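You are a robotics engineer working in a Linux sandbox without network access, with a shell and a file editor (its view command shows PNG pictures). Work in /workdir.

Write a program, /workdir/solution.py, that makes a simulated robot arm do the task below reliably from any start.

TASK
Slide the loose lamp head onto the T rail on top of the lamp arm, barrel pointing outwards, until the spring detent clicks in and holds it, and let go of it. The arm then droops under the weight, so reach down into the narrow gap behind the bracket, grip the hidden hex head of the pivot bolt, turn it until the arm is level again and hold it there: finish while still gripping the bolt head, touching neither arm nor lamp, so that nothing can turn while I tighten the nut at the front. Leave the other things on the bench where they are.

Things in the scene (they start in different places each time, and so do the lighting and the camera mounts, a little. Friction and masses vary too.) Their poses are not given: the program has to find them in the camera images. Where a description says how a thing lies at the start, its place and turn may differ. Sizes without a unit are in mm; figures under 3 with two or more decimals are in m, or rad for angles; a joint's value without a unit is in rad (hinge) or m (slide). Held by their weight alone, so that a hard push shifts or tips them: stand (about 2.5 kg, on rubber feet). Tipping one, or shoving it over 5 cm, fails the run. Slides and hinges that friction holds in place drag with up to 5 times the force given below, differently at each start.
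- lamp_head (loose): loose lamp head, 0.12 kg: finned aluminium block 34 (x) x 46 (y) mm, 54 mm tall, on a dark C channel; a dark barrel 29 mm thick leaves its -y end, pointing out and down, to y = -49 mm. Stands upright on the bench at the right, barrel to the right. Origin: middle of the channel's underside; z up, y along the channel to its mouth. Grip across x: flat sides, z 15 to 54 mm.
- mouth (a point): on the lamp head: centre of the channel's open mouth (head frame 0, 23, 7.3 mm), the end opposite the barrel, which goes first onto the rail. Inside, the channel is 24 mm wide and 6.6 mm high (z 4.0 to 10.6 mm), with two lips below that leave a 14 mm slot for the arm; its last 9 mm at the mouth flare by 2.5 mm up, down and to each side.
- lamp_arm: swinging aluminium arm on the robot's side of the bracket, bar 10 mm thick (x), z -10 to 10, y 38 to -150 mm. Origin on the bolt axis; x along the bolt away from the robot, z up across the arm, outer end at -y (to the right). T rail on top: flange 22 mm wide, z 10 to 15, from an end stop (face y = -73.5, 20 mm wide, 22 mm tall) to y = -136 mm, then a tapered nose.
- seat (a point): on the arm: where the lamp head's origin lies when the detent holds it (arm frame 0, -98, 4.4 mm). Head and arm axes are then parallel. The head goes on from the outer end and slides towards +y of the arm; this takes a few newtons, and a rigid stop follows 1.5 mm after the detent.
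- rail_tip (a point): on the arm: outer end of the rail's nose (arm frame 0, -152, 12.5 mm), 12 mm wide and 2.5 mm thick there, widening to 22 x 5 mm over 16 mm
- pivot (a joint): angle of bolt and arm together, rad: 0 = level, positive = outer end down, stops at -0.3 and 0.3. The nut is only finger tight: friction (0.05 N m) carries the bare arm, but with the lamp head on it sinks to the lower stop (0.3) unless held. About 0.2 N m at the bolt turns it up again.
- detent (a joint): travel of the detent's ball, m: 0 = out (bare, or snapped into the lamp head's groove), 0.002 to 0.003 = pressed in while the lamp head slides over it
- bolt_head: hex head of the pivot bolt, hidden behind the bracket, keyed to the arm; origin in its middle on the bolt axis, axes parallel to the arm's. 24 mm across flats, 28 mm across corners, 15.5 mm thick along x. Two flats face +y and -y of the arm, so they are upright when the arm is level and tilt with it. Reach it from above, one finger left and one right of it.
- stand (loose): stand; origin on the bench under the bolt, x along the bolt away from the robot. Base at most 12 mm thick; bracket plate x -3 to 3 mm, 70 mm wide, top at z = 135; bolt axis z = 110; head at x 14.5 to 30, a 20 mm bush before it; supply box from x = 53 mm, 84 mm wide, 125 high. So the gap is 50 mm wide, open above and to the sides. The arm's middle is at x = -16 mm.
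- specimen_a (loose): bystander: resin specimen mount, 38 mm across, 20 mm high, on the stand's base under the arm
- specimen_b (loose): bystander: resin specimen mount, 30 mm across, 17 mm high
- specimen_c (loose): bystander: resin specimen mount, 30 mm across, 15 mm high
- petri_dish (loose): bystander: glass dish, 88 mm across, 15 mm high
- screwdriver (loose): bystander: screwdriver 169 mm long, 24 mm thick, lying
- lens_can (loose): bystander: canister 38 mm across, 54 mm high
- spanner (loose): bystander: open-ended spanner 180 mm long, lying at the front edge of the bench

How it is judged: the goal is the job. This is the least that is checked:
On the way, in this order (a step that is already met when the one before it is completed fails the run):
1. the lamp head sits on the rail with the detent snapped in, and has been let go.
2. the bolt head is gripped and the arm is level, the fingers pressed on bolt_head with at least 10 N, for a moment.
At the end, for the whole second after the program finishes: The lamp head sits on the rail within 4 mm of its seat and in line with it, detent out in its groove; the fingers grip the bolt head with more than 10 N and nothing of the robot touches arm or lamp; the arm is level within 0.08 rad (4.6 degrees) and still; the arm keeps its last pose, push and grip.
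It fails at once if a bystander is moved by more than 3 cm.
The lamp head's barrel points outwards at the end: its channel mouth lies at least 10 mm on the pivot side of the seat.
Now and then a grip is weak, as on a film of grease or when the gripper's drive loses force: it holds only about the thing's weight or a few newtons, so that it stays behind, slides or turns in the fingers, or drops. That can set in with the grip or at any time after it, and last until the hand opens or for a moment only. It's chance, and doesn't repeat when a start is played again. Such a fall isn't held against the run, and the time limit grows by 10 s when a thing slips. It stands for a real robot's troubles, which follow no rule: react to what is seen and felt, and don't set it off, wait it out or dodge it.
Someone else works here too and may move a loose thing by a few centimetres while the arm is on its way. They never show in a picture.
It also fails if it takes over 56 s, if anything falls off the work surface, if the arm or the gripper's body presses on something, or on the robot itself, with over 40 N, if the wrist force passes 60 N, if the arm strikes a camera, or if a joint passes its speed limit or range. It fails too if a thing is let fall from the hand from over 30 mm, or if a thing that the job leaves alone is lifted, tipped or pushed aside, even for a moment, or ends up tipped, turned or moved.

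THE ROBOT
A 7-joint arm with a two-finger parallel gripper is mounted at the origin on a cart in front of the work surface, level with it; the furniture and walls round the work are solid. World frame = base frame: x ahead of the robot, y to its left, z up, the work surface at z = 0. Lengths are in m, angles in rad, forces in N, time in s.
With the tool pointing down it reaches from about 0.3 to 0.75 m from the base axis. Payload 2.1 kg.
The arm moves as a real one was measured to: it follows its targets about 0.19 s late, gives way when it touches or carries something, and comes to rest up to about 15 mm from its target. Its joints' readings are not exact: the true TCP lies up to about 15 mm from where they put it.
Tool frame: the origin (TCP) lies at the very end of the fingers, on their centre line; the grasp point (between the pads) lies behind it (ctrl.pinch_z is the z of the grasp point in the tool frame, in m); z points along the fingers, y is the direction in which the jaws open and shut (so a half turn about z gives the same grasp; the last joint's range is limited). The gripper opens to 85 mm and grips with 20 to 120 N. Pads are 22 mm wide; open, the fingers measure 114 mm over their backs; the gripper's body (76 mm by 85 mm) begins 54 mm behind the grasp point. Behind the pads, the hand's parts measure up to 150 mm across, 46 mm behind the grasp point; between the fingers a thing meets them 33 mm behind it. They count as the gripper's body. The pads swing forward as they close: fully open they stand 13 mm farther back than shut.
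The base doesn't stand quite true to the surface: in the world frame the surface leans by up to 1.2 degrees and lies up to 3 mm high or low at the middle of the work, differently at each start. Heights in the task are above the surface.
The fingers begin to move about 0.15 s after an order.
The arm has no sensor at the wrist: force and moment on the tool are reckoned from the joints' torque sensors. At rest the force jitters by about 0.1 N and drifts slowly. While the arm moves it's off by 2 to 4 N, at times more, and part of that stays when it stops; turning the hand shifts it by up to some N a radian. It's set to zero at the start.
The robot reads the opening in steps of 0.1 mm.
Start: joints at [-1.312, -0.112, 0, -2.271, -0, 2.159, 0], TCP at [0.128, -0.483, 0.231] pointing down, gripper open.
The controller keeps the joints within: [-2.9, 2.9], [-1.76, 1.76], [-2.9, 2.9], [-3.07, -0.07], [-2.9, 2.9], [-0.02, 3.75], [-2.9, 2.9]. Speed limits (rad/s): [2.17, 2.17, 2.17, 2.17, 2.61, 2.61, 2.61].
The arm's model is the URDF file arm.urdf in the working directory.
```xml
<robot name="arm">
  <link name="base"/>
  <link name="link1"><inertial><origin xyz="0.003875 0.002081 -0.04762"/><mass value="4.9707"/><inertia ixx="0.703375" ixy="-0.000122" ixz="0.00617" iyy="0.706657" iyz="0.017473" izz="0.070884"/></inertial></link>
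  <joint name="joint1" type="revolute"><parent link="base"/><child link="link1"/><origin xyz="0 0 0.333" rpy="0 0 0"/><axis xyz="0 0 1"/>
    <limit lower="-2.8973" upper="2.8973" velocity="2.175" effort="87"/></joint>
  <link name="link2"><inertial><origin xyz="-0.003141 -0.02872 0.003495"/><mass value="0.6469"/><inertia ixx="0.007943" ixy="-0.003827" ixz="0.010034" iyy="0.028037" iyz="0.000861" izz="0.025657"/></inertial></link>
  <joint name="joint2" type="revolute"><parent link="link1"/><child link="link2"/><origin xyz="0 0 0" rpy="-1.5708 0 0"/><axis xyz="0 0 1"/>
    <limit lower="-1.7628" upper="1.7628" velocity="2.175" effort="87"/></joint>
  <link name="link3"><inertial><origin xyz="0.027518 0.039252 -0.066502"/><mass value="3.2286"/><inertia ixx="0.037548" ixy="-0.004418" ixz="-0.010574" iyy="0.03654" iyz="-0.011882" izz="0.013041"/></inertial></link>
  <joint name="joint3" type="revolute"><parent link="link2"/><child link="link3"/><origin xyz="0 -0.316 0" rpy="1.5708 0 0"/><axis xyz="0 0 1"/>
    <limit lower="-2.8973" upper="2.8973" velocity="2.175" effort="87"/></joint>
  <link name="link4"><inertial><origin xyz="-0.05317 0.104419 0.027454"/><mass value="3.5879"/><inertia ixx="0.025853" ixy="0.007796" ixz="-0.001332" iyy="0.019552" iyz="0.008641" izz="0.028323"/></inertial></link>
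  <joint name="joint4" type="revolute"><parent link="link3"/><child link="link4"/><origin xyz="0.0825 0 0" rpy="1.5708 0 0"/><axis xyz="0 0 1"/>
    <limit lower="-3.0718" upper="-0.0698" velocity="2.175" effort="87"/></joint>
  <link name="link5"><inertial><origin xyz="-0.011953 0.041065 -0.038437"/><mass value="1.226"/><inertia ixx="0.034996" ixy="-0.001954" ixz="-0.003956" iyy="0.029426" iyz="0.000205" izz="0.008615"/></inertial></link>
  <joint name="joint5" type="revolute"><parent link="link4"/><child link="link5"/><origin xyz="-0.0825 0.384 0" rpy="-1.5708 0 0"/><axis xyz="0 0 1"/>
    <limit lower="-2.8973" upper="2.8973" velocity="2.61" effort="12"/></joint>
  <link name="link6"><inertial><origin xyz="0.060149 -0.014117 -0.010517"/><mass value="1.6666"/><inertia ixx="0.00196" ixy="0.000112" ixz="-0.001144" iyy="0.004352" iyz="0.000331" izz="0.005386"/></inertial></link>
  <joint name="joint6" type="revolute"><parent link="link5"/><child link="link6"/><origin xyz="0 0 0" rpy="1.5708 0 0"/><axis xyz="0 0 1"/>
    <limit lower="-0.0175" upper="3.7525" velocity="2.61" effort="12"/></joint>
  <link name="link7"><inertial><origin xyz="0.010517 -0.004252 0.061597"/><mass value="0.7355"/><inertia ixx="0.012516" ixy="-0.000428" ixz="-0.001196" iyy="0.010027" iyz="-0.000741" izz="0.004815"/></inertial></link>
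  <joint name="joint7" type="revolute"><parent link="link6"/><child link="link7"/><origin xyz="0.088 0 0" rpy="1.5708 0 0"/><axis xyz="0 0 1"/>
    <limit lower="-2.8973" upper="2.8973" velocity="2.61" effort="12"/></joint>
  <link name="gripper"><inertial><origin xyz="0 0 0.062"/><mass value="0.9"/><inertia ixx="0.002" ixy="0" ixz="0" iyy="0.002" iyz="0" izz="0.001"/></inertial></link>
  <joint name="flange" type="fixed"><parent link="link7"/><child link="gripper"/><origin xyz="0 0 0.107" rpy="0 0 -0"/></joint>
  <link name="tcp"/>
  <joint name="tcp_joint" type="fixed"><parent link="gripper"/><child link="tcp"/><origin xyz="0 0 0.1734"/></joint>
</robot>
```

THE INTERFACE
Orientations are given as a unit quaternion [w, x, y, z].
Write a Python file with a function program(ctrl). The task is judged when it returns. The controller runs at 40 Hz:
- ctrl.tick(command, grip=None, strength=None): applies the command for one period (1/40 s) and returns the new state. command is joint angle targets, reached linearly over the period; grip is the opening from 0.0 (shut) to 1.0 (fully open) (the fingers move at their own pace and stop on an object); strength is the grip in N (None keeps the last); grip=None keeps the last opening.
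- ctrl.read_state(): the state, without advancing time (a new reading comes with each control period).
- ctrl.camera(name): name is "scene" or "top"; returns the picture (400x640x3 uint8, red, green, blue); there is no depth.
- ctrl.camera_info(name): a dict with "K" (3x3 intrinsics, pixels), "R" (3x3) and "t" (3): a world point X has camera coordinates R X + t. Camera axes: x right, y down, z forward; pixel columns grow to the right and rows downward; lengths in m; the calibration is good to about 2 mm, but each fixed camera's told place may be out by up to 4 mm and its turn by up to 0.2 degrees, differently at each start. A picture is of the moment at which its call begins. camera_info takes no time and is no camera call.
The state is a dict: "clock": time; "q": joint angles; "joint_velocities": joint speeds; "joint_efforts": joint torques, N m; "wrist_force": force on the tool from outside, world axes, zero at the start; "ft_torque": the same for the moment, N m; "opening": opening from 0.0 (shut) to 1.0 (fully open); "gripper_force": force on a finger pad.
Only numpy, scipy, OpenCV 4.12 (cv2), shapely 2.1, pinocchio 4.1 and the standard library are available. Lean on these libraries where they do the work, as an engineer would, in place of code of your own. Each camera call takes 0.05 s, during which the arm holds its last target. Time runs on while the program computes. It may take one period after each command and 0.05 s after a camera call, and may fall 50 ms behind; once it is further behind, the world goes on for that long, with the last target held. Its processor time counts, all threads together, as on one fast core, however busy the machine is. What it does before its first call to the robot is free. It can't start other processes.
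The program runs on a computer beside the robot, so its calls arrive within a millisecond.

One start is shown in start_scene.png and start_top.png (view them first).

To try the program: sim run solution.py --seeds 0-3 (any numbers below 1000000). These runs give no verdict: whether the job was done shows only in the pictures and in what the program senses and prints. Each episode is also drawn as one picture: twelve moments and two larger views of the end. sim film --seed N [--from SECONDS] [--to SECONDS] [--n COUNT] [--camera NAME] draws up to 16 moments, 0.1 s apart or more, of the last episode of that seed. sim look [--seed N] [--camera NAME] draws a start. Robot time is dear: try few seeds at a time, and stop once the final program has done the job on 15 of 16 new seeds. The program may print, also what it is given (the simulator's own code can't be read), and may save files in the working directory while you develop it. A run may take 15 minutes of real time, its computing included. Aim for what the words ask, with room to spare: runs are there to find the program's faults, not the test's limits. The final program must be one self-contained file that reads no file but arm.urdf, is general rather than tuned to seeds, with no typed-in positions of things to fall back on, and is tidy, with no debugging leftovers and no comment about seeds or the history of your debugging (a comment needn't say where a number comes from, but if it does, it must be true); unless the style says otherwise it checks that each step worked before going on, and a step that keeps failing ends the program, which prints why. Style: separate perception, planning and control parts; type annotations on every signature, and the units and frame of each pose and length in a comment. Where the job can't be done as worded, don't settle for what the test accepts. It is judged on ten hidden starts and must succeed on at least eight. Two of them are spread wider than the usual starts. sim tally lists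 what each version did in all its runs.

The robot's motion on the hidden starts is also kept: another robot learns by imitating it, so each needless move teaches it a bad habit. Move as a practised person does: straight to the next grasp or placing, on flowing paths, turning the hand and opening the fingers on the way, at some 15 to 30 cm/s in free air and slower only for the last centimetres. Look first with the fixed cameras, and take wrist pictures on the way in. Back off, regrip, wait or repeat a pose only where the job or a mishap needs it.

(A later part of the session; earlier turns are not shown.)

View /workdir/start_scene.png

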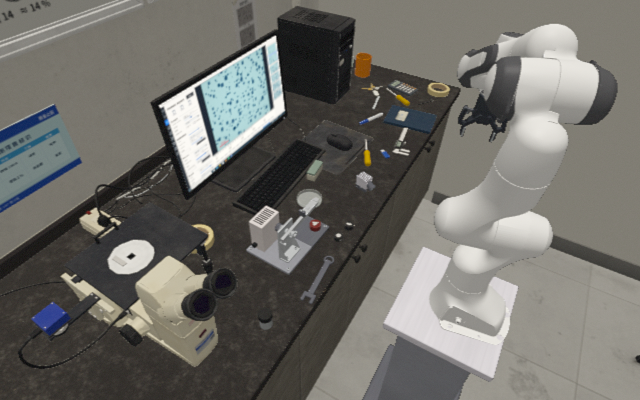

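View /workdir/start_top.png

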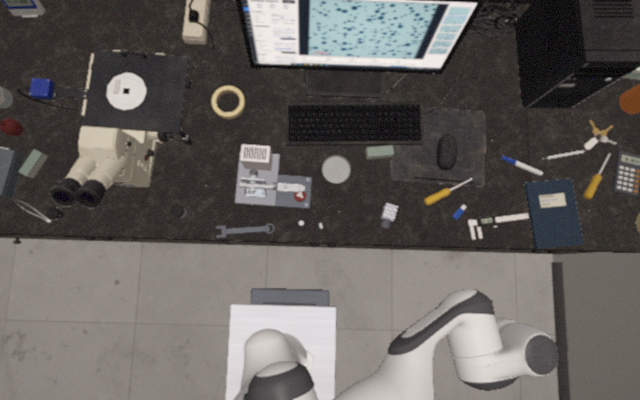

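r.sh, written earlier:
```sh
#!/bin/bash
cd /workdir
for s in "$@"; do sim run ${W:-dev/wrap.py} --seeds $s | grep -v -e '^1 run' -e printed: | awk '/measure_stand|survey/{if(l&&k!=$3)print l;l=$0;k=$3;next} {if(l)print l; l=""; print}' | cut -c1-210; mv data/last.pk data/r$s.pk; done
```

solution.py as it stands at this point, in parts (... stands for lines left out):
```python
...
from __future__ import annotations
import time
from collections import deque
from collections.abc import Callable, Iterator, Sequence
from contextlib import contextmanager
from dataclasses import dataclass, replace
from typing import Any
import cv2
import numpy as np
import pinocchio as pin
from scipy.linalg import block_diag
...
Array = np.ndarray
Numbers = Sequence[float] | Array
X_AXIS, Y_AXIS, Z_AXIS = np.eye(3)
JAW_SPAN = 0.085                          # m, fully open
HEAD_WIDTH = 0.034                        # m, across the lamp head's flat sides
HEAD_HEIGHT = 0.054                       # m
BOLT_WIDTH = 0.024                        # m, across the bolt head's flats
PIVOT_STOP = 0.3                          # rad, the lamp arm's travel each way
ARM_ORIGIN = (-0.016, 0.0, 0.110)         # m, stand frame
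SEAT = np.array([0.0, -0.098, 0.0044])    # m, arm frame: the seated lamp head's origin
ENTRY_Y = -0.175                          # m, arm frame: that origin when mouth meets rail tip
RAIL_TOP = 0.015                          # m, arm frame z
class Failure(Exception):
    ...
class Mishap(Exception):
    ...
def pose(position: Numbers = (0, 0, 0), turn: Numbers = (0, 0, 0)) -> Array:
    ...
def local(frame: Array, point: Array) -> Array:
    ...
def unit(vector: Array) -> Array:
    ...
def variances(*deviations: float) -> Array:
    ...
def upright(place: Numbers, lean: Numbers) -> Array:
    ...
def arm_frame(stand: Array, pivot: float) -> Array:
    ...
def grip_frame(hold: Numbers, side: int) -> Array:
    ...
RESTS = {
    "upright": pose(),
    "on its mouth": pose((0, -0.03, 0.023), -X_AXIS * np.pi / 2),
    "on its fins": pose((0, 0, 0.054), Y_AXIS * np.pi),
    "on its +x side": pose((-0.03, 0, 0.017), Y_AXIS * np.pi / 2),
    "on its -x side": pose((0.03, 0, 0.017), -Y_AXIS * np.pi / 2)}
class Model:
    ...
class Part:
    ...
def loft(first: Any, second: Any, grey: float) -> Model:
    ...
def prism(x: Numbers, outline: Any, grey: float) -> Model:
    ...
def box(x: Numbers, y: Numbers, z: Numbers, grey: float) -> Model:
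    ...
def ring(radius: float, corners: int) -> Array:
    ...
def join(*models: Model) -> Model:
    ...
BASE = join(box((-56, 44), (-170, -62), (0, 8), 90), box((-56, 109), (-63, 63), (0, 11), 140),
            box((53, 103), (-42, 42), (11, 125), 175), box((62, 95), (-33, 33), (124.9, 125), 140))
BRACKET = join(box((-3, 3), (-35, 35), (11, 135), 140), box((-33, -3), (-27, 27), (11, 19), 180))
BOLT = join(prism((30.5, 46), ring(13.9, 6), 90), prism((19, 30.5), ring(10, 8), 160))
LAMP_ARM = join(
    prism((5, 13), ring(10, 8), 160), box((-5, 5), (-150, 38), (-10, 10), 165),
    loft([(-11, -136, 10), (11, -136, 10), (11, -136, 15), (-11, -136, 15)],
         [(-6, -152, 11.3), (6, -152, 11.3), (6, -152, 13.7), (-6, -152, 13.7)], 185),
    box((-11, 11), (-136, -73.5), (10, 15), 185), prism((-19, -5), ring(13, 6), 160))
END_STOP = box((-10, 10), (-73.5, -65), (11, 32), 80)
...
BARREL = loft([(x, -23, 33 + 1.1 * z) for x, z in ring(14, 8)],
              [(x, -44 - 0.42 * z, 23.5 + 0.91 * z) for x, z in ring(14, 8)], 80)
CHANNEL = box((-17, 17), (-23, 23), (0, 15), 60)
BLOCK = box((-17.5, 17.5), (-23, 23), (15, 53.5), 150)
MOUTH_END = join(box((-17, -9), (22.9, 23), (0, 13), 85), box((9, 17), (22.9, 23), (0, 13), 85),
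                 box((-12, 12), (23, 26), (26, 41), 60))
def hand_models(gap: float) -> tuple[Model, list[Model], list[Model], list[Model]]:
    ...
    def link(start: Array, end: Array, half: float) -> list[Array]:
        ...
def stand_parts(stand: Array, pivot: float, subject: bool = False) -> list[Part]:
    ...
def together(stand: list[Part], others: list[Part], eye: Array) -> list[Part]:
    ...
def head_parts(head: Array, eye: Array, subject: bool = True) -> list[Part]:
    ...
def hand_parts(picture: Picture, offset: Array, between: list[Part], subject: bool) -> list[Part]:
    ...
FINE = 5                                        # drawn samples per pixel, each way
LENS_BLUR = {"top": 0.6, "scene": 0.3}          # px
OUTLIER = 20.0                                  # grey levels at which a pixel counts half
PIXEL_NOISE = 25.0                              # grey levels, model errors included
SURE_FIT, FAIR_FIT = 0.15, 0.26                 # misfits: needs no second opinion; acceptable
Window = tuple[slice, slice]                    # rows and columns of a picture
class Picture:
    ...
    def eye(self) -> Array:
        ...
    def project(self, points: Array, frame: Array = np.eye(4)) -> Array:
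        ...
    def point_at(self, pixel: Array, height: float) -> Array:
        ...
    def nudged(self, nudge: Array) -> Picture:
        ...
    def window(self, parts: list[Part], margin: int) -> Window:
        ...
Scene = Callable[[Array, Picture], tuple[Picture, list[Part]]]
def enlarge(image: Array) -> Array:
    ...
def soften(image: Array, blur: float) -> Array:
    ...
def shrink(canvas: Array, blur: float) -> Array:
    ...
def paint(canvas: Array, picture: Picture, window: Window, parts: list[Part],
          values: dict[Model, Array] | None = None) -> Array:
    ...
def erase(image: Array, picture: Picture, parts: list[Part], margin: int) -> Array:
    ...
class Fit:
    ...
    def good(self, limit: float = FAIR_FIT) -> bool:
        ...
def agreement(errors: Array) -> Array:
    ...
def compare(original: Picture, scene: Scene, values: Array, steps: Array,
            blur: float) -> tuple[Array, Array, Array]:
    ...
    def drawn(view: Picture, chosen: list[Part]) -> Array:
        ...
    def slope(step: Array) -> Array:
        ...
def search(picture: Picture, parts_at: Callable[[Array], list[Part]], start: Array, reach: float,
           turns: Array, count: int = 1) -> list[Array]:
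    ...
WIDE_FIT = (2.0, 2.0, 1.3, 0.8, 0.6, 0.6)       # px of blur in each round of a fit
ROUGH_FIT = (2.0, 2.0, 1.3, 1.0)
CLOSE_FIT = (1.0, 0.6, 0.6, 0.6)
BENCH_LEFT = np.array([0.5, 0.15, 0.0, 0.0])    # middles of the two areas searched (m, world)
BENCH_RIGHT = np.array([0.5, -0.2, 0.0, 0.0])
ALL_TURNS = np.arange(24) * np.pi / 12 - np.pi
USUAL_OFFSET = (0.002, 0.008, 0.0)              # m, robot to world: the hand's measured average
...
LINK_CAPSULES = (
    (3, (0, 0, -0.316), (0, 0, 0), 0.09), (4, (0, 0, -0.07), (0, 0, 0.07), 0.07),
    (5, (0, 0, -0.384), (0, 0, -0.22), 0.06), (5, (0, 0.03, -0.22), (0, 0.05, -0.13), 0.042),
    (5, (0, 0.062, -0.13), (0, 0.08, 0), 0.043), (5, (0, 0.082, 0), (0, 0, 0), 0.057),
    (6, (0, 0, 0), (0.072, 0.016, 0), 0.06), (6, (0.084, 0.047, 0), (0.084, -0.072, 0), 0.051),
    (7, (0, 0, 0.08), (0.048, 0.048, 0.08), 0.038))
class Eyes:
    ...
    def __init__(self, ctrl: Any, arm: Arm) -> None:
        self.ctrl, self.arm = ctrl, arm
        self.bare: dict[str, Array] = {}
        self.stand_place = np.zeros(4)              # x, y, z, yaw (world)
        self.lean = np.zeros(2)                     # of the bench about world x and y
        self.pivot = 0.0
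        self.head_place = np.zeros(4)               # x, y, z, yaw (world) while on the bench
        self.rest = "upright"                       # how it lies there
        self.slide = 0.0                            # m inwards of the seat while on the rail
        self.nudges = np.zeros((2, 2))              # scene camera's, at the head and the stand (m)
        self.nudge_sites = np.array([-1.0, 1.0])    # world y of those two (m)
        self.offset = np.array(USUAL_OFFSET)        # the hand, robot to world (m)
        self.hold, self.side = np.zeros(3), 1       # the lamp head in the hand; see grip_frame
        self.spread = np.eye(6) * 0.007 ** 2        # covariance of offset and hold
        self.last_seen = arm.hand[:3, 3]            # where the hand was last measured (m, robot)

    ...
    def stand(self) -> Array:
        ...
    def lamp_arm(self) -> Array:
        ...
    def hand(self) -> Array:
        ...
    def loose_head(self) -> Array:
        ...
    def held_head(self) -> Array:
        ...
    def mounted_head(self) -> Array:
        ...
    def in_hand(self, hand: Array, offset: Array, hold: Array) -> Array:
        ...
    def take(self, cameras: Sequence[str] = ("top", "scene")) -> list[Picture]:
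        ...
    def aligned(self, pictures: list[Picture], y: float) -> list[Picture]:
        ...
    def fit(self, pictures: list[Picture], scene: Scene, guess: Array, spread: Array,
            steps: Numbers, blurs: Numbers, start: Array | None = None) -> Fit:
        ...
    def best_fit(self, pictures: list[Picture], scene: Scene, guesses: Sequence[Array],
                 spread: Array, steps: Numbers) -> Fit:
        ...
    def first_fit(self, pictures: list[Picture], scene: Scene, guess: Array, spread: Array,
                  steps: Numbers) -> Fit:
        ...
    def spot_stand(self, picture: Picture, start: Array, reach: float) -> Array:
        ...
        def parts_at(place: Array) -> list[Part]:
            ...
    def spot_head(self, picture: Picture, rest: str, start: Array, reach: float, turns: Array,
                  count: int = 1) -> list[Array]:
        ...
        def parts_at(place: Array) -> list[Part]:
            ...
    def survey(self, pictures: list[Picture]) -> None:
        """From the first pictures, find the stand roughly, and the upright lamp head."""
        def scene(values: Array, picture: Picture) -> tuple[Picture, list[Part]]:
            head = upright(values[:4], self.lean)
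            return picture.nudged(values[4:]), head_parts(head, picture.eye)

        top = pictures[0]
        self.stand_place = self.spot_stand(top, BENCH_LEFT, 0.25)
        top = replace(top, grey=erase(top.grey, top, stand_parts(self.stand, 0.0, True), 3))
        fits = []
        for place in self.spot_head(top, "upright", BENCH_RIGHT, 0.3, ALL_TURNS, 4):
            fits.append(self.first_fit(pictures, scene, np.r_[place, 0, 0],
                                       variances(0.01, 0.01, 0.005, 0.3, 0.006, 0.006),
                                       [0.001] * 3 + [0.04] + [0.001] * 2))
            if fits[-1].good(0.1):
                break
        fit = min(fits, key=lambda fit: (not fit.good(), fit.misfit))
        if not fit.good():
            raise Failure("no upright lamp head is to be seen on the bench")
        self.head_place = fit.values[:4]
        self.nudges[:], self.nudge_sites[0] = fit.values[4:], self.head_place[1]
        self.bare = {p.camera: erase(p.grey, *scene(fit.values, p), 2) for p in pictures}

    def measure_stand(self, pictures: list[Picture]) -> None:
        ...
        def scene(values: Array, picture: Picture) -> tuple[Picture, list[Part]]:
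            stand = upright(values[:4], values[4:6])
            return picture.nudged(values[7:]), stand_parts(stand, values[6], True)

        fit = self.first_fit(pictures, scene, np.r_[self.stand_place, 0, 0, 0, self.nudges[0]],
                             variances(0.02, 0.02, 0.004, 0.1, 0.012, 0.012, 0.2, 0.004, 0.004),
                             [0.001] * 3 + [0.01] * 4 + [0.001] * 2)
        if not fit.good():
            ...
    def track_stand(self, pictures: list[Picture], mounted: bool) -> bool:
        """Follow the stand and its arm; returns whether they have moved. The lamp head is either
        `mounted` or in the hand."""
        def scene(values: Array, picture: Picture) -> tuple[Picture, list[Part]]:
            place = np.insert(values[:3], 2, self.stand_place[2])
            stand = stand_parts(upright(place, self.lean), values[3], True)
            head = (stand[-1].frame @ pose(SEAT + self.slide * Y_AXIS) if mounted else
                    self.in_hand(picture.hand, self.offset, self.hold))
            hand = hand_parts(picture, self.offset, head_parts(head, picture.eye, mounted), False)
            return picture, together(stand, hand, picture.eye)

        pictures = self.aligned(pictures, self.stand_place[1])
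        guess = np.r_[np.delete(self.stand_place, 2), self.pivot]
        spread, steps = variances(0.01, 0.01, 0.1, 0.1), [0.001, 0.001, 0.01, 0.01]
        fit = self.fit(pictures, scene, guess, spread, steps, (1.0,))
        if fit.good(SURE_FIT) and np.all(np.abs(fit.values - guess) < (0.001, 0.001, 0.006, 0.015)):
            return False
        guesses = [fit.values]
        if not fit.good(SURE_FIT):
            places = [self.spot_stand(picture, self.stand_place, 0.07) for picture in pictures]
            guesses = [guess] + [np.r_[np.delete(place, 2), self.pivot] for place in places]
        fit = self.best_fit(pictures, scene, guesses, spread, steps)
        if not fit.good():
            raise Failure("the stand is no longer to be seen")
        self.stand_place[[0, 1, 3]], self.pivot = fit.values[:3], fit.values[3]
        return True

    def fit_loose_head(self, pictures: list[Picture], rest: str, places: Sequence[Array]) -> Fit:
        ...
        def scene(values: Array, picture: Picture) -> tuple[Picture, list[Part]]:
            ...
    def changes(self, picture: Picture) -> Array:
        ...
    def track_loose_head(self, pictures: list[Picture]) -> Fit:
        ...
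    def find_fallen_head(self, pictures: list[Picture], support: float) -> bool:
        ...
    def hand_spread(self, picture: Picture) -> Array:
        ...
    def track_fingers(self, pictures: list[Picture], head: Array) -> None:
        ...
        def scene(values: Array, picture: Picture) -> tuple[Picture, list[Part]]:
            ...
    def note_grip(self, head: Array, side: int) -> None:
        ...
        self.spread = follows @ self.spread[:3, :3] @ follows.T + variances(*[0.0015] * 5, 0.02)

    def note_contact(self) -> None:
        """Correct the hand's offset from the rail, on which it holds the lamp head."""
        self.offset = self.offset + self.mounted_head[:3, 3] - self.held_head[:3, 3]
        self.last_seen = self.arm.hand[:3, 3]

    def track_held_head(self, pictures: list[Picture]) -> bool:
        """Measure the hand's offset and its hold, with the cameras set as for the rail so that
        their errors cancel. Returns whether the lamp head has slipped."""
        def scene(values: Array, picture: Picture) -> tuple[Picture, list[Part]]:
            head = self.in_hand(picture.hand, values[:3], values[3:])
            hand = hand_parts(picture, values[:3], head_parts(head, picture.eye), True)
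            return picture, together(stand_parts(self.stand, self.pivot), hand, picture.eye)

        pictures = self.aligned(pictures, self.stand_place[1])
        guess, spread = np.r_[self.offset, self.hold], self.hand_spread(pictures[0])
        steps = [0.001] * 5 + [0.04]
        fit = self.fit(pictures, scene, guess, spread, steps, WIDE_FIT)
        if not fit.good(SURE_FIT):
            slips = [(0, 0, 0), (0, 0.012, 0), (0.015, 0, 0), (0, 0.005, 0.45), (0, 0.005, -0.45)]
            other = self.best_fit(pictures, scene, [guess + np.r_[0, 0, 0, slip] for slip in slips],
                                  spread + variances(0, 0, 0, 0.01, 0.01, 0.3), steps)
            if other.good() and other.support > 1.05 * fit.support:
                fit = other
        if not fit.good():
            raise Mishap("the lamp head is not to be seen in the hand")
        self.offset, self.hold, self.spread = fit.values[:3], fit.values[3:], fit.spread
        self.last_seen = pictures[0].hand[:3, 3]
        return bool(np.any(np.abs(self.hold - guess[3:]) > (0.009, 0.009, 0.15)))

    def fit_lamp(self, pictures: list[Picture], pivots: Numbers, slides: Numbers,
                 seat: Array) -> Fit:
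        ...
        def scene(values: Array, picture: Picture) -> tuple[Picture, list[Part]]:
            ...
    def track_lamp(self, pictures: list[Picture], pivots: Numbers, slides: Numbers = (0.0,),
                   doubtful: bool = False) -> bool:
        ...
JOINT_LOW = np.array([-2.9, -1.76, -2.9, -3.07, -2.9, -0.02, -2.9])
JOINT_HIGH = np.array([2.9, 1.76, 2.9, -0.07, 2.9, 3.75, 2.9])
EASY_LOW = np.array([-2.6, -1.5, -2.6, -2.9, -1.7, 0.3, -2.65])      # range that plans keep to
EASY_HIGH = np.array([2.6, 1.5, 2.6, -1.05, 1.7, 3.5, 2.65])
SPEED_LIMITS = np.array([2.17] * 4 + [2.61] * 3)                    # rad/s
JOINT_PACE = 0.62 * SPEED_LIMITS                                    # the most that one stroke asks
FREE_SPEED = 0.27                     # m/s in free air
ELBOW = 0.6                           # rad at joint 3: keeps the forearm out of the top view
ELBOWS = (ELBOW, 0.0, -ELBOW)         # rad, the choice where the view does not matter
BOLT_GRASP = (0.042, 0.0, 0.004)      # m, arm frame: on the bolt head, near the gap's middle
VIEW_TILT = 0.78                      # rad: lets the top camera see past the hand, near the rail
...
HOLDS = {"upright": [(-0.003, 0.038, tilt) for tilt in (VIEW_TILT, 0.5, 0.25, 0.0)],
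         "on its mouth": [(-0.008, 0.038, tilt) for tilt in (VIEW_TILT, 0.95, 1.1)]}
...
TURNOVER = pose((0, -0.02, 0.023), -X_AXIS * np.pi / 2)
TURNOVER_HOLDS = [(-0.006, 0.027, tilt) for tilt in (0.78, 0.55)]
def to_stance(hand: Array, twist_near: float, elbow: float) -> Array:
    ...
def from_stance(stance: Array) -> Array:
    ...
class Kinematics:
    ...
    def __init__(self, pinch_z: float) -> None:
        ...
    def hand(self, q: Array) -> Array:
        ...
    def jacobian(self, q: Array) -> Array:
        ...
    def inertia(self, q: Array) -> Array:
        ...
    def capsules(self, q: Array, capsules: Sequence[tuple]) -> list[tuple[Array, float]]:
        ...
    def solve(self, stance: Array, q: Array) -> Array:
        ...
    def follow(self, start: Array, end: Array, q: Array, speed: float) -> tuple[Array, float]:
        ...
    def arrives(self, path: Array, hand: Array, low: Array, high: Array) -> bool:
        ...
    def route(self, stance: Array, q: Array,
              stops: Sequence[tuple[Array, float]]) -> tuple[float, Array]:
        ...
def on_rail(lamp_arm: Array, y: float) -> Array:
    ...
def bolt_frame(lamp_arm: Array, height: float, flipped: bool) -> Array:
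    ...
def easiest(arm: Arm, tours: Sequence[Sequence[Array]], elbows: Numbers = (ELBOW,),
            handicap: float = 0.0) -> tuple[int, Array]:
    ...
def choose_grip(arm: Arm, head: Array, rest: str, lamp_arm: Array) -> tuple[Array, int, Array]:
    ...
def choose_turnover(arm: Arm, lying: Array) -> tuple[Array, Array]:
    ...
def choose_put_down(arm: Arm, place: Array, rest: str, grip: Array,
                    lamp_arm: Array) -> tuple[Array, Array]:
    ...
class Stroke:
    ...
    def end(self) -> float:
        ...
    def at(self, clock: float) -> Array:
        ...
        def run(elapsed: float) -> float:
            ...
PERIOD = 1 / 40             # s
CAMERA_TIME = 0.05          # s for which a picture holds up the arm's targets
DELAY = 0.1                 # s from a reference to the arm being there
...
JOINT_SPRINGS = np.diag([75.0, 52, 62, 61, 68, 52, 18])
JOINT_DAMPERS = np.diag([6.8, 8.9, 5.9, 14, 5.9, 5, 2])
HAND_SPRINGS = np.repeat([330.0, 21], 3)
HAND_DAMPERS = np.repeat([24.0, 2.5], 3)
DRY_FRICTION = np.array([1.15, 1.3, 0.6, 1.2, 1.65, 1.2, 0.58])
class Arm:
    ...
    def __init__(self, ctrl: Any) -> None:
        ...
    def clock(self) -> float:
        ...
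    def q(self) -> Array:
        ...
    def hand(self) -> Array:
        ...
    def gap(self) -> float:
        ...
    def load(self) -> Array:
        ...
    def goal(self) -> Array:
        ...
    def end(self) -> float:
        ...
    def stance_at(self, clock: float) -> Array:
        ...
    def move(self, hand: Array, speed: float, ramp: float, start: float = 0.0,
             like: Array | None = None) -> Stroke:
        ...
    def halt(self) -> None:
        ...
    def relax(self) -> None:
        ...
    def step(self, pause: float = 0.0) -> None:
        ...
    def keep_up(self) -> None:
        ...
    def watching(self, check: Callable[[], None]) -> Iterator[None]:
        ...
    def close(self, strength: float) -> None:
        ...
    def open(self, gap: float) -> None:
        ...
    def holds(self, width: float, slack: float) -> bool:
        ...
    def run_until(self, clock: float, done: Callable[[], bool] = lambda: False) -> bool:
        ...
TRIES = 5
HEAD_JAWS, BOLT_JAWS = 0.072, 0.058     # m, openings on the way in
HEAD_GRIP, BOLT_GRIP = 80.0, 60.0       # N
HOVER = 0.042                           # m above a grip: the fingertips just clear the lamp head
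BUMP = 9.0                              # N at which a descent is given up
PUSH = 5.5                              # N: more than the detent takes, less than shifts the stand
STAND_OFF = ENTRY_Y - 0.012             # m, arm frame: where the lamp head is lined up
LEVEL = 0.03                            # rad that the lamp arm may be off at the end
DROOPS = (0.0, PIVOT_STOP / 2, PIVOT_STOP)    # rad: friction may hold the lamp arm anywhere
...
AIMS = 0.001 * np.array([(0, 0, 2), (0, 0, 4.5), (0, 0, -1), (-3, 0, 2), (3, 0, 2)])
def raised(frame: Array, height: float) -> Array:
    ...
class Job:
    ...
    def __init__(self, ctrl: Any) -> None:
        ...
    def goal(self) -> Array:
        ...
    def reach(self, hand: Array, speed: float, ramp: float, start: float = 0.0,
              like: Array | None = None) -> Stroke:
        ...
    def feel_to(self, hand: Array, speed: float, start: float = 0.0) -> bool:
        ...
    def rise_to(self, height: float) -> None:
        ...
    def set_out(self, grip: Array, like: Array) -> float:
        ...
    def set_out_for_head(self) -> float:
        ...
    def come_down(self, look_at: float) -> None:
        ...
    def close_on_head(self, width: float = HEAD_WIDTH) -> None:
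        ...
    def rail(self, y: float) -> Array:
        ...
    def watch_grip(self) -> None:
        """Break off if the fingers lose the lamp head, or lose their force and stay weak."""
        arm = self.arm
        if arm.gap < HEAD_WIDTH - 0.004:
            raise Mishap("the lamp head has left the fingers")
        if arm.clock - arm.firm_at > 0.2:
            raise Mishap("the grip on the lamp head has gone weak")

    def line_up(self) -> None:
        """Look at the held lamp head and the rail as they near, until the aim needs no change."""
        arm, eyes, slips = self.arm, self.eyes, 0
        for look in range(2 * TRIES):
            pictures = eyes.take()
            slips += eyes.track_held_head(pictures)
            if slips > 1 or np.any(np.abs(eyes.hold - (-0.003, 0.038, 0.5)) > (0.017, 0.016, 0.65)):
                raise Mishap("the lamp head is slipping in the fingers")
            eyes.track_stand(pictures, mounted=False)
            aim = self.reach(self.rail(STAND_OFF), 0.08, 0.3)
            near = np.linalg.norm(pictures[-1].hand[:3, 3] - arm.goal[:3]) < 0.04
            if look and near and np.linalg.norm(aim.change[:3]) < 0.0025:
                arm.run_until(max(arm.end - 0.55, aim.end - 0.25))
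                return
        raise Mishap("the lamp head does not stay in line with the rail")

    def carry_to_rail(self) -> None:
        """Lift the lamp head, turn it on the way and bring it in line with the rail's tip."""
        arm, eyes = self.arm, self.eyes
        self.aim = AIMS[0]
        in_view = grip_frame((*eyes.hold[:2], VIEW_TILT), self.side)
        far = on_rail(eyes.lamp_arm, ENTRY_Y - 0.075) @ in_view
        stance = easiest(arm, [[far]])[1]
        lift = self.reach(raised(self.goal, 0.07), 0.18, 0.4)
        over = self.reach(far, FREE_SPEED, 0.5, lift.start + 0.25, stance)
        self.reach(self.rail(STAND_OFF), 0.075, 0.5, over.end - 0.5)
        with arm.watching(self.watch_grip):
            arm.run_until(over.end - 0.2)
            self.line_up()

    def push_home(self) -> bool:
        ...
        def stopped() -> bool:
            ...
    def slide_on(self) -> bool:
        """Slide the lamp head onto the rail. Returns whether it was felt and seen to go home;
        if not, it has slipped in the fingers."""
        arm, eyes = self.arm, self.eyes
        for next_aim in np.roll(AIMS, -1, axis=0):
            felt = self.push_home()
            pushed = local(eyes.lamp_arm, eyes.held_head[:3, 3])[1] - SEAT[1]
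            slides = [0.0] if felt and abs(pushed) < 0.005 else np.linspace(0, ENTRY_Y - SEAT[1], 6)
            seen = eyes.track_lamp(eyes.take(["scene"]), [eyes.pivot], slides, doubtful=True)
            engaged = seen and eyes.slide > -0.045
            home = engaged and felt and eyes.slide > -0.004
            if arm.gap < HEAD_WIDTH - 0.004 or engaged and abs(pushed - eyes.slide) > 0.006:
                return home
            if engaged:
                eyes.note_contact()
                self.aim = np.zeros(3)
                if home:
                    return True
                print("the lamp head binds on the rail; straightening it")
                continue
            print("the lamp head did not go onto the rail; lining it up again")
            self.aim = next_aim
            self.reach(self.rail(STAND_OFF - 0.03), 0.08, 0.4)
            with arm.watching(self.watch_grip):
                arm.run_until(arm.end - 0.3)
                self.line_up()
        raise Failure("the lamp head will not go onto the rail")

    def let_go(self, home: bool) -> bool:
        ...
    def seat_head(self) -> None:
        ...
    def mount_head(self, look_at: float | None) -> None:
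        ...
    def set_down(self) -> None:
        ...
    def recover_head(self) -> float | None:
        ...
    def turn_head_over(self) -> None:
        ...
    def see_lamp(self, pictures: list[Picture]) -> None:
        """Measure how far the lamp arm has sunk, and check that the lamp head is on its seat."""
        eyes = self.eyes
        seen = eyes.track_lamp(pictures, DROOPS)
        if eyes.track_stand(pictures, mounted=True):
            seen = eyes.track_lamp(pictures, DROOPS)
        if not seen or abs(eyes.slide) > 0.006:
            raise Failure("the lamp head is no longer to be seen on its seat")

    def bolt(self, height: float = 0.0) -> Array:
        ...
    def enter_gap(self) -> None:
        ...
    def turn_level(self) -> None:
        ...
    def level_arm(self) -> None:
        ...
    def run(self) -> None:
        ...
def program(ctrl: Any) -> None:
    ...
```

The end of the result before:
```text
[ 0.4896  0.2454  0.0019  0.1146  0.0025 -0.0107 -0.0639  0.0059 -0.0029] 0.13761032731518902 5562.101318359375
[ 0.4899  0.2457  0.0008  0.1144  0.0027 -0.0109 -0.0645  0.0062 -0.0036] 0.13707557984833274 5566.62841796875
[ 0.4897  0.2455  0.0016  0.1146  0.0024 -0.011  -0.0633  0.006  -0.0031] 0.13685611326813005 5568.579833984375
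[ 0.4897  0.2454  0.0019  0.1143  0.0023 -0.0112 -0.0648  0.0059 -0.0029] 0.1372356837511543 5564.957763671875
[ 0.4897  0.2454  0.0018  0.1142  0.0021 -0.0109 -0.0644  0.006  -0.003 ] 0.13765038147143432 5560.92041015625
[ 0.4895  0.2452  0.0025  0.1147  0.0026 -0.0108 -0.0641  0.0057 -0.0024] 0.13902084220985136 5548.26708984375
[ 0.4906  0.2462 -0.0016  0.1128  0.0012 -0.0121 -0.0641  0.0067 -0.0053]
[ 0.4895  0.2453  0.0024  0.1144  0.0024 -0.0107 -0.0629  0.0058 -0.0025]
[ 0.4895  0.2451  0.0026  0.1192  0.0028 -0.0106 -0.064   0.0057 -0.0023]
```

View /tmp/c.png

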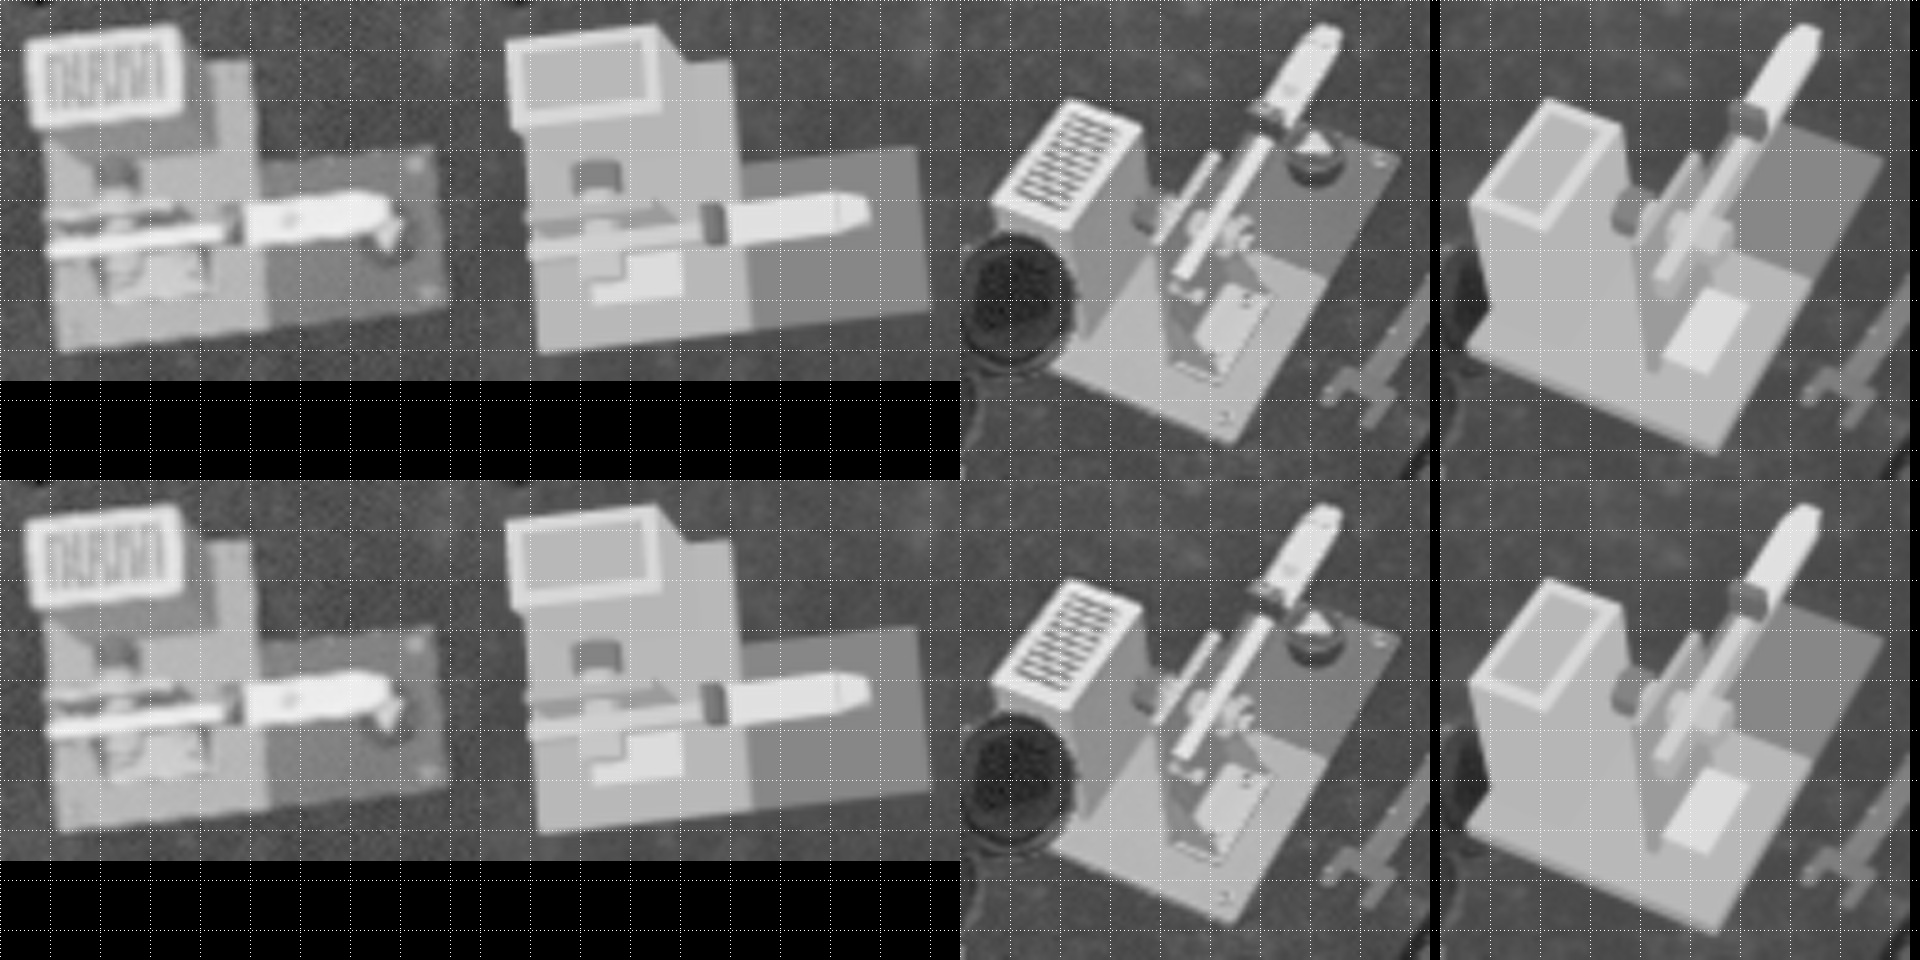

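```bash
cd /workdir && cat > /tmp/e.py <<'E'
exec(open('dev/ed.py').read())
rep('''        self.reach(self.rail(STAND_OFF), 0.075, 0.5, over.end - 0.5)
''','''        self.reach(self.rail(STAND_OFF - 0.015), 0.075, 0.5, over.end - 0.5)    # hold not yet seen
''')
rep('''        self.pivot = 0.0
        self.head_place''','''        self.pivot = 0.0
        self.stand_fit = SURE_FIT                   # misfit up to which the stand looks as before
        self.head_place''')
rep('''        if not fit.good():
            raise Failure("the stand is not to be seen")
''','''        if not fit.good(1.4 * FAIR_FIT):            # the bench's equipment may hide a part of it
            raise Failure("the stand is not to be seen")
        self.stand_fit = max(SURE_FIT, 1.6 * fit.misfit)
''')
rep('''        if fit.good(SURE_FIT) and np.all(np.abs(fit.values - guess) < (0.001, 0.001, 0.006, 0.015)):
            return False
        guesses = [fit.values]
        if not fit.good(SURE_FIT):
''','''        sure = fit.good(self.stand_fit)
        if sure and np.all(np.abs(fit.values - guess) < (0.001, 0.001, 0.008, 0.015)):
            return False
        guesses = [fit.values]
        if not sure:
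''')
rep('''        if not fit.good():
            raise Failure("the stand is no longer to be seen")''','''        if not fit.good(self.stand_fit + SURE_FIT):
            raise Failure("the stand is no longer to be seen")''')
save()
E
python /tmp/e.py; dev/r.sh 102 103 7
```

```text
seed 102: ran (18.45 s, 1.0 s of it while the program computed)
  peaks (forces smoothed over 0.04 s; joint_speed as a share of its limit): {'wrist_N': 7.06, 'joint_speed': 0.61}; upsets: ['lamp_head was moved 26 mm at 1.8 s']
     0.10- 0.10 survey            mis 0.09 sup 442 [ 0.5218 -0.2124 -0.001  -3.054   0.0056  0.0044] d [-0.0001  0.0011 -0.001   0.0876  0.0056  0.0044]
     0.85- 1.00 measure_stand     mis 0.08 sup 5886 [ 0.5682  0.1434 -0.0041 -0.0608  0.0114 -0.0034  0.0458  0.0082 -0.0012] d [ 0.0008  0.0003 -0.0041  0.0392  0.0114 -0.0034  0.0458  0.0026 -0.0055]
     2.65- 2.73 fit_loose_head    mis 0.16 sup 246 [ 0.4975 -0.2042 -3.0589] d [-0.0072  0.0007  0.0917]
     2.90- 2.95 fit_loose_head    mis 0.15 sup 255 [ 0.4971 -0.204  -3.0456] d [ 0.0003 -0.0002 -0.019 ]
     2.95- 3.02 track_fingers     mis 0.06 sup 45 [0.001  0.0108 0.0053] d [-0.001   0.0028  0.0053]
     3.23- 3.30 fit_loose_head    mis 0.15 sup 160 [ 0.4966 -0.2029 -3.0115] d [-0.0001 -0.0001 -0.0006]
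     3.30- 3.40 track_fingers     mis 0.09 sup 37 [0.0003 0.0109 0.0076] d [-0.0007  0.0001  0.0023]
     7.50- 7.70 track_held_head   mis 0.19 sup 365 [ 0.0065  0.0086  0.0033 -0.0034  0.0346  0.7623] d [ 0.0061 -0.0023 -0.0043 -0.0003 -0.0043 -0.0179]
     8.20- 8.30 track_held_head   mis 0.17 sup 375 [ 0.0064  0.0085  0.0034 -0.0051  0.0343  0.683 ] d [ 0.0011  0.0005 -0.0027  0.0007 -0.0026  0.0324]
     8.45- 8.65 track_held_head   mis 0.17 sup 426 [ 0.0069  0.0073  0.0018 -0.0035  0.0338  0.7538] d [ 0.0004 -0.0013 -0.0015 -0.0001 -0.0008 -0.0084]
     8.97- 8.97 track_held_head   mis 0.16 sup 434 [ 0.0073  0.007  -0.0002 -0.0042  0.0321  0.7334] d [ 0.0007 -0.0003 -0.0023  0.0001 -0.0009  0.0021]
    11.74-11.74 fit_lamp          mis 0.13 sup 349 [0.0377 0.0015] d [0.0095 0.0009]
    12.44-12.49 fit_lamp          mis 0.12 sup 415 [0.0374 0.0015] d [0.0035 0.0003]
    13.72-13.77 fit_lamp          mis 0.10 sup 440 [0.03   0.0017] d [0.0036 0.0002]
    13.77-13.84 track_fingers     mis 0.16 sup 54 [ 0.0039  0.0114 -0.0024] d [-0.0023  0.003  -0.0028]
    15.94-15.94 fit_lamp          mis 0.13 sup 531 [0.0338 0.0007] d [0.0006 0.0006]
    16.86-16.86 fit_lamp          mis 0.15 sup 517 [-0.0087  0.0004] d [0.0057 0.0007]
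    holding: lamp arm -0.5 degrees from level, lamp head +0.4 mm from its seat, grip 59 N
seed 102 drawn, picture: /workdir/pics/film_56_102.png
seed 103: ran (17.04 s, 0.79 s of it while the program computed)
  peaks (forces smoothed over 0.04 s; joint_speed as a share of its limit): {'wrist_N': 7.18, 'joint_speed': 0.65}; upsets: ['lamp_head was moved 18 mm at 1.6 s']
     0.10- 0.10 survey            mis 0.08 sup 442 [ 0.4925 -0.3026 -0.0007 -2.8444  0.0065 -0.0021] d [-0.0013  0.004  -0.0007  0.0354  0.0065 -0.0021]
     0.89- 1.09 measure_stand     mis 0.14 sup 5549 [ 0.4895  0.2452  0.0026  0.1148  0.0028 -0.0106 -0.064   0.0057 -0.0023] d [-0.0007 -0.0021  0.0026  0.0148  0.0028 -0.0106 -0.064  -0.0008 -0.0002]
     2.39- 2.44 fit_loose_head    mis 0.16 sup 156 [ 0.4932 -0.3214 -2.8268] d [ 0.001  -0.0032  0.002 ]
     2.62- 2.69 fit_loose_head    mis 0.16 sup 159 [ 0.4933 -0.3217 -2.8277] d [-0.0002  0.     -0.0057]
     2.69- 2.82 track_fingers     mis 0.07 sup 12 [-0.002   0.0173  0.0045] d [-0.004   0.0093  0.0045]
     3.04- 3.12 fit_loose_head    mis 0.18 sup 241 [ 0.4925 -0.3199 -2.821 ] d [ 0.     -0.0004 -0.0022]
     3.32- 3.39 fit_loose_head    mis 0.18 sup 241 [ 0.4926 -0.3199 -2.819 ] d [ 0.     -0.0003 -0.0019]
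     3.39- 3.39 track_fingers     mis 0.07 sup 16 [-0.0017  0.0176  0.0061] d [-0.0037  0.0096  0.0061]
     7.59- 7.79 track_held_head   mis 0.15 sup 364 [ 0.0001  0.0132  0.007  -0.0007  0.0329  0.4727] d [ 0.0017 -0.0045  0.0008  0.0021 -0.0059 -0.0282]
     7.92- 8.12 track_held_head   mis 0.15 sup 209 [-0.0009  0.0131  0.006  -0.0011  0.0328  0.4578] d [-0.001  -0.0001 -0.001  -0.0004 -0.0001 -0.0149]
     8.52- 8.52 track_held_head   mis 0.14 sup 213 [-0.001   0.013   0.0054 -0.0019  0.0323  0.4176] d [-0.0002 -0.0002 -0.0004 -0.0008 -0.0008  0.0099]
    11.28-11.28 fit_lamp          mis 0.15 sup 380 [-0.0595  0.0014] d [-0.0004 -0.0001]
    11.28-11.28 fit_lamp          mis 0.19 sup 349 [-0.0387  0.009 ] d [-0.0103  0.0005]
    12.07-12.12 fit_lamp          mis 0.12 sup 471 [-0.0625  0.0017] d [-0.0002  0.0002]
    13.15-13.20 fit_lamp          mis 0.11 sup 488 [-0.0619  0.0017] d [0.0021 0.0001]
    13.20-13.20 track_stand       mis 0.17 sup 2651 [ 0.4895  0.2451  0.1216 -0.0508] d [-0.     -0.0001  0.0068  0.0111]
    13.20-13.28 track_fingers     mis 0.14 sup 51 [-0.0052  0.0121  0.0019] d [-0.0028  0.0012 -0.001 ]
    15.43-15.43 fit_lamp          mis 0.13 sup 448 [0.0055 0.0035] d [-0.0042 -0.    ]
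    15.43-15.43 track_stand       mis 0.17 sup 3119 [0.4894 0.2452 0.1172 0.0089] d [-0.0001  0.      0.0024  0.0034]
    holding: lamp arm +0.3 degrees from level, lamp head +3.5 mm from its seat, grip 59 N
seed 103 drawn, picture: /workdir/pics/film_57_103.png
seed 7: ran (18.19 s, 0.47 s of it while the program computed)
  peaks (forces smoothed over 0.04 s; joint_speed as a share of its limit): {'wrist_N': 7.61, 'joint_speed': 0.6}
     0.10- 0.10 survey            mis 0.08 sup 433 [ 0.5468 -0.2337  0.0008 -2.705   0.0026  0.0049] d [-0.0033  0.0021  0.0008 -0.087   0.0026  0.0049]
     0.83- 1.03 measure_stand     mis 0.08 sup 6214 [ 0.5428  0.1846  0.0025 -0.0776  0.0177 -0.0123 -0.0234  0.001  -0.0012] d [-0.0018  0.0001  0.0025  0.0224  0.0177 -0.0123 -0.0234 -0.0016 -0.0061]
     2.63- 2.68 fit_loose_head    mis 0.12 sup 160 [ 0.5475 -0.2329 -2.7099] d [ 0.0003 -0.0008  0.0169]
     2.68- 2.81 track_fingers     mis 0.11 sup 15 [-0.0046  0.0089  0.0052] d [-0.0066  0.0009  0.0052]
     3.01- 3.08 fit_loose_head    mis 0.15 sup 165 [ 0.5475 -0.2329 -2.7101] d [ 0.0003 -0.0008  0.02  ]
     3.08- 3.21 track_fingers     mis 0.11 sup 17 [-0.0059  0.0106  0.0101] d [-0.0079  0.0026  0.0101]
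     7.43- 7.63 track_held_head   mis 0.15 sup 366 [-0.0016  0.0033  0.0072 -0.0009  0.0347  0.4846] d [ 0.0042 -0.0072 -0.0029  0.0017 -0.0044 -0.0171]
     8.13- 8.23 track_held_head   mis 0.14 sup 373 [-0.0007  0.0038  0.0022 -0.0009  0.0302  0.4697] d [ 0.0009 -0.0003 -0.0037 -0.0005 -0.0024  0.0027]
     8.38- 8.53 track_held_head   mis 0.16 sup 213 [-0.0034  0.0043  0.0057 -0.0013  0.0338  0.4827] d [-0.0017  0.001  -0.0015 -0.0004 -0.0009 -0.0018]
     8.96- 9.01 track_held_head   mis 0.15 sup 217 [-0.0043  0.0056  0.0045 -0.002   0.03    0.4953] d [-0.0009  0.0017 -0.0008 -0.0001 -0.0021 -0.0074]
    11.58-11.58 fit_lamp          mis 0.14 sup 342 [-0.0098  0.0007] d [-0.0025  0.0002]
    12.34-12.39 fit_lamp          mis 0.12 sup 365 [0.1937 0.0013] d [ 0.0028 -0.0001]
    13.54-13.59 fit_lamp          mis 0.12 sup 415 [ 0.2894 -0.0004] d [ 0.006  -0.0008]
    13.59-13.67 track_fingers     mis 0.15 sup 52 [-0.0031  0.0073  0.0002] d [ 0.0009  0.0047 -0.0019]
    16.62-16.62 fit_lamp          mis 0.11 sup 549 [0.0141 0.0011] d [-0.0019  0.0003]
    holding: lamp arm +0.8 degrees from level, lamp head +1.1 mm from its seat, grip 61 N
seed 7 drawn, picture: /workdir/pics/film_58_7.png
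```

```bash
cd /workdir && cat > /tmp/e.py <<'E'
exec(open('dev/ed.py').read())
rep('''    def track_held_head(self, pictures: list[Picture]) -> bool:
        """Measure the hand's offset and its hold, with the cameras set as for the rail so that
        their errors cancel. Returns whether the lamp head has slipped."""''','''    def track_held_head(self, pictures: list[Picture], doubtful: bool) -> bool:
        """Measure the hand's offset and its hold, with the cameras set as for the rail so that
        their errors cancel. Returns whether the lamp head has slipped; a slip is looked for
        more readily if the hold is `doubtful`."""''')
rep('''        if not fit.good(SURE_FIT):
            slips =''','''        if not fit.good(SURE_FIT if doubtful else SURE_FIT + 0.05):
            slips =''')
rep('''    def line_up(self) -> None:
        """Look at the held lamp head and the rail as they near, until the aim needs no change."""''','''    def line_up(self, again: bool = False) -> None:
        """Look at the held lamp head and the rail as they near, until the aim needs no change.
        `again` says that a push has failed."""''')
rep('''eyes.track_held_head(pictures)''','''eyes.track_held_head(pictures, doubtful=again or slips > 0)''')
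rep('''                self.line_up()
        raise Failure("the lamp head will''','''                self.line_up(again=True)
        raise Failure("the lamp head will''')
rep('''if not seen or abs(eyes.slide) > 0.006:''','''if not seen or eyes.slide < -0.006:''')
save()
E
python /tmp/e.py; awk 'length>100{print FNR": "length": "$0}' solution.py; sim run solution.py --seeds 200-203
```

```text
seed 200: ran (15.21 s, 0.43 s of it while the program computed)
  peaks (forces smoothed over 0.04 s; joint_speed as a share of its limit): {'wrist_N': 9.25, 'joint_speed': 0.69}
  printed:
    holding: lamp arm +0.2 degrees from level, lamp head +0.8 mm from its seat, grip 60 N
seed 201: ran (15.92 s, 0.64 s of it while the program computed)
  peaks (forces smoothed over 0.04 s; joint_speed as a share of its limit): {'wrist_N': 7.38, 'joint_speed': 0.57}
  printed:
    holding: lamp arm -0.2 degrees from level, lamp head +0.2 mm from its seat, grip 59 N
seed 202: ran (20.67 s, 0.82 s of it while the program computed)
  peaks (forces smoothed over 0.04 s; joint_speed as a share of its limit): {'wrist_N': 8.54, 'joint_speed': 0.63}
  printed:
    the lamp head did not go onto the rail; lining it up again
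    the lamp head did not go onto the rail; lining it up again
    holding: lamp arm +0.9 degrees from level, lamp head +3.1 mm from its seat, grip 61 N
seed 203: ran (21.24 s, 0.54 s of it while the program computed)
  peaks (forces smoothed over 0.04 s; joint_speed as a share of its limit): {'wrist_N': 20.29, 'joint_speed': 0.38}; upsets: ['lamp_head was moved 23 mm at 2.2 s']
  printed:
    the hand met something on its way down to the lamp head; going for a new grip
    the hand met something on its way down to the lamp head; going for a new grip
    the hand met something on its way down to the lamp head; going for a new grip
    the hand met something on its way down to the lamp head; going for a new grip
    the hand met something on its way down to the lamp head; going for a new grip
    the hand met something on its way down to the lamp head; going for a new grip
    stopped: the lamp head could not be mounted
seed 200 drawn, picture: /workdir/pics/film_62_200.png
seed 201 drawn, picture: /workdir/pics/film_62_201.png
seed 202 drawn, picture: /workdir/pics/film_62_202.png
seed 203 drawn, picture: /workdir/pics/film_62_203.png
4 run
```

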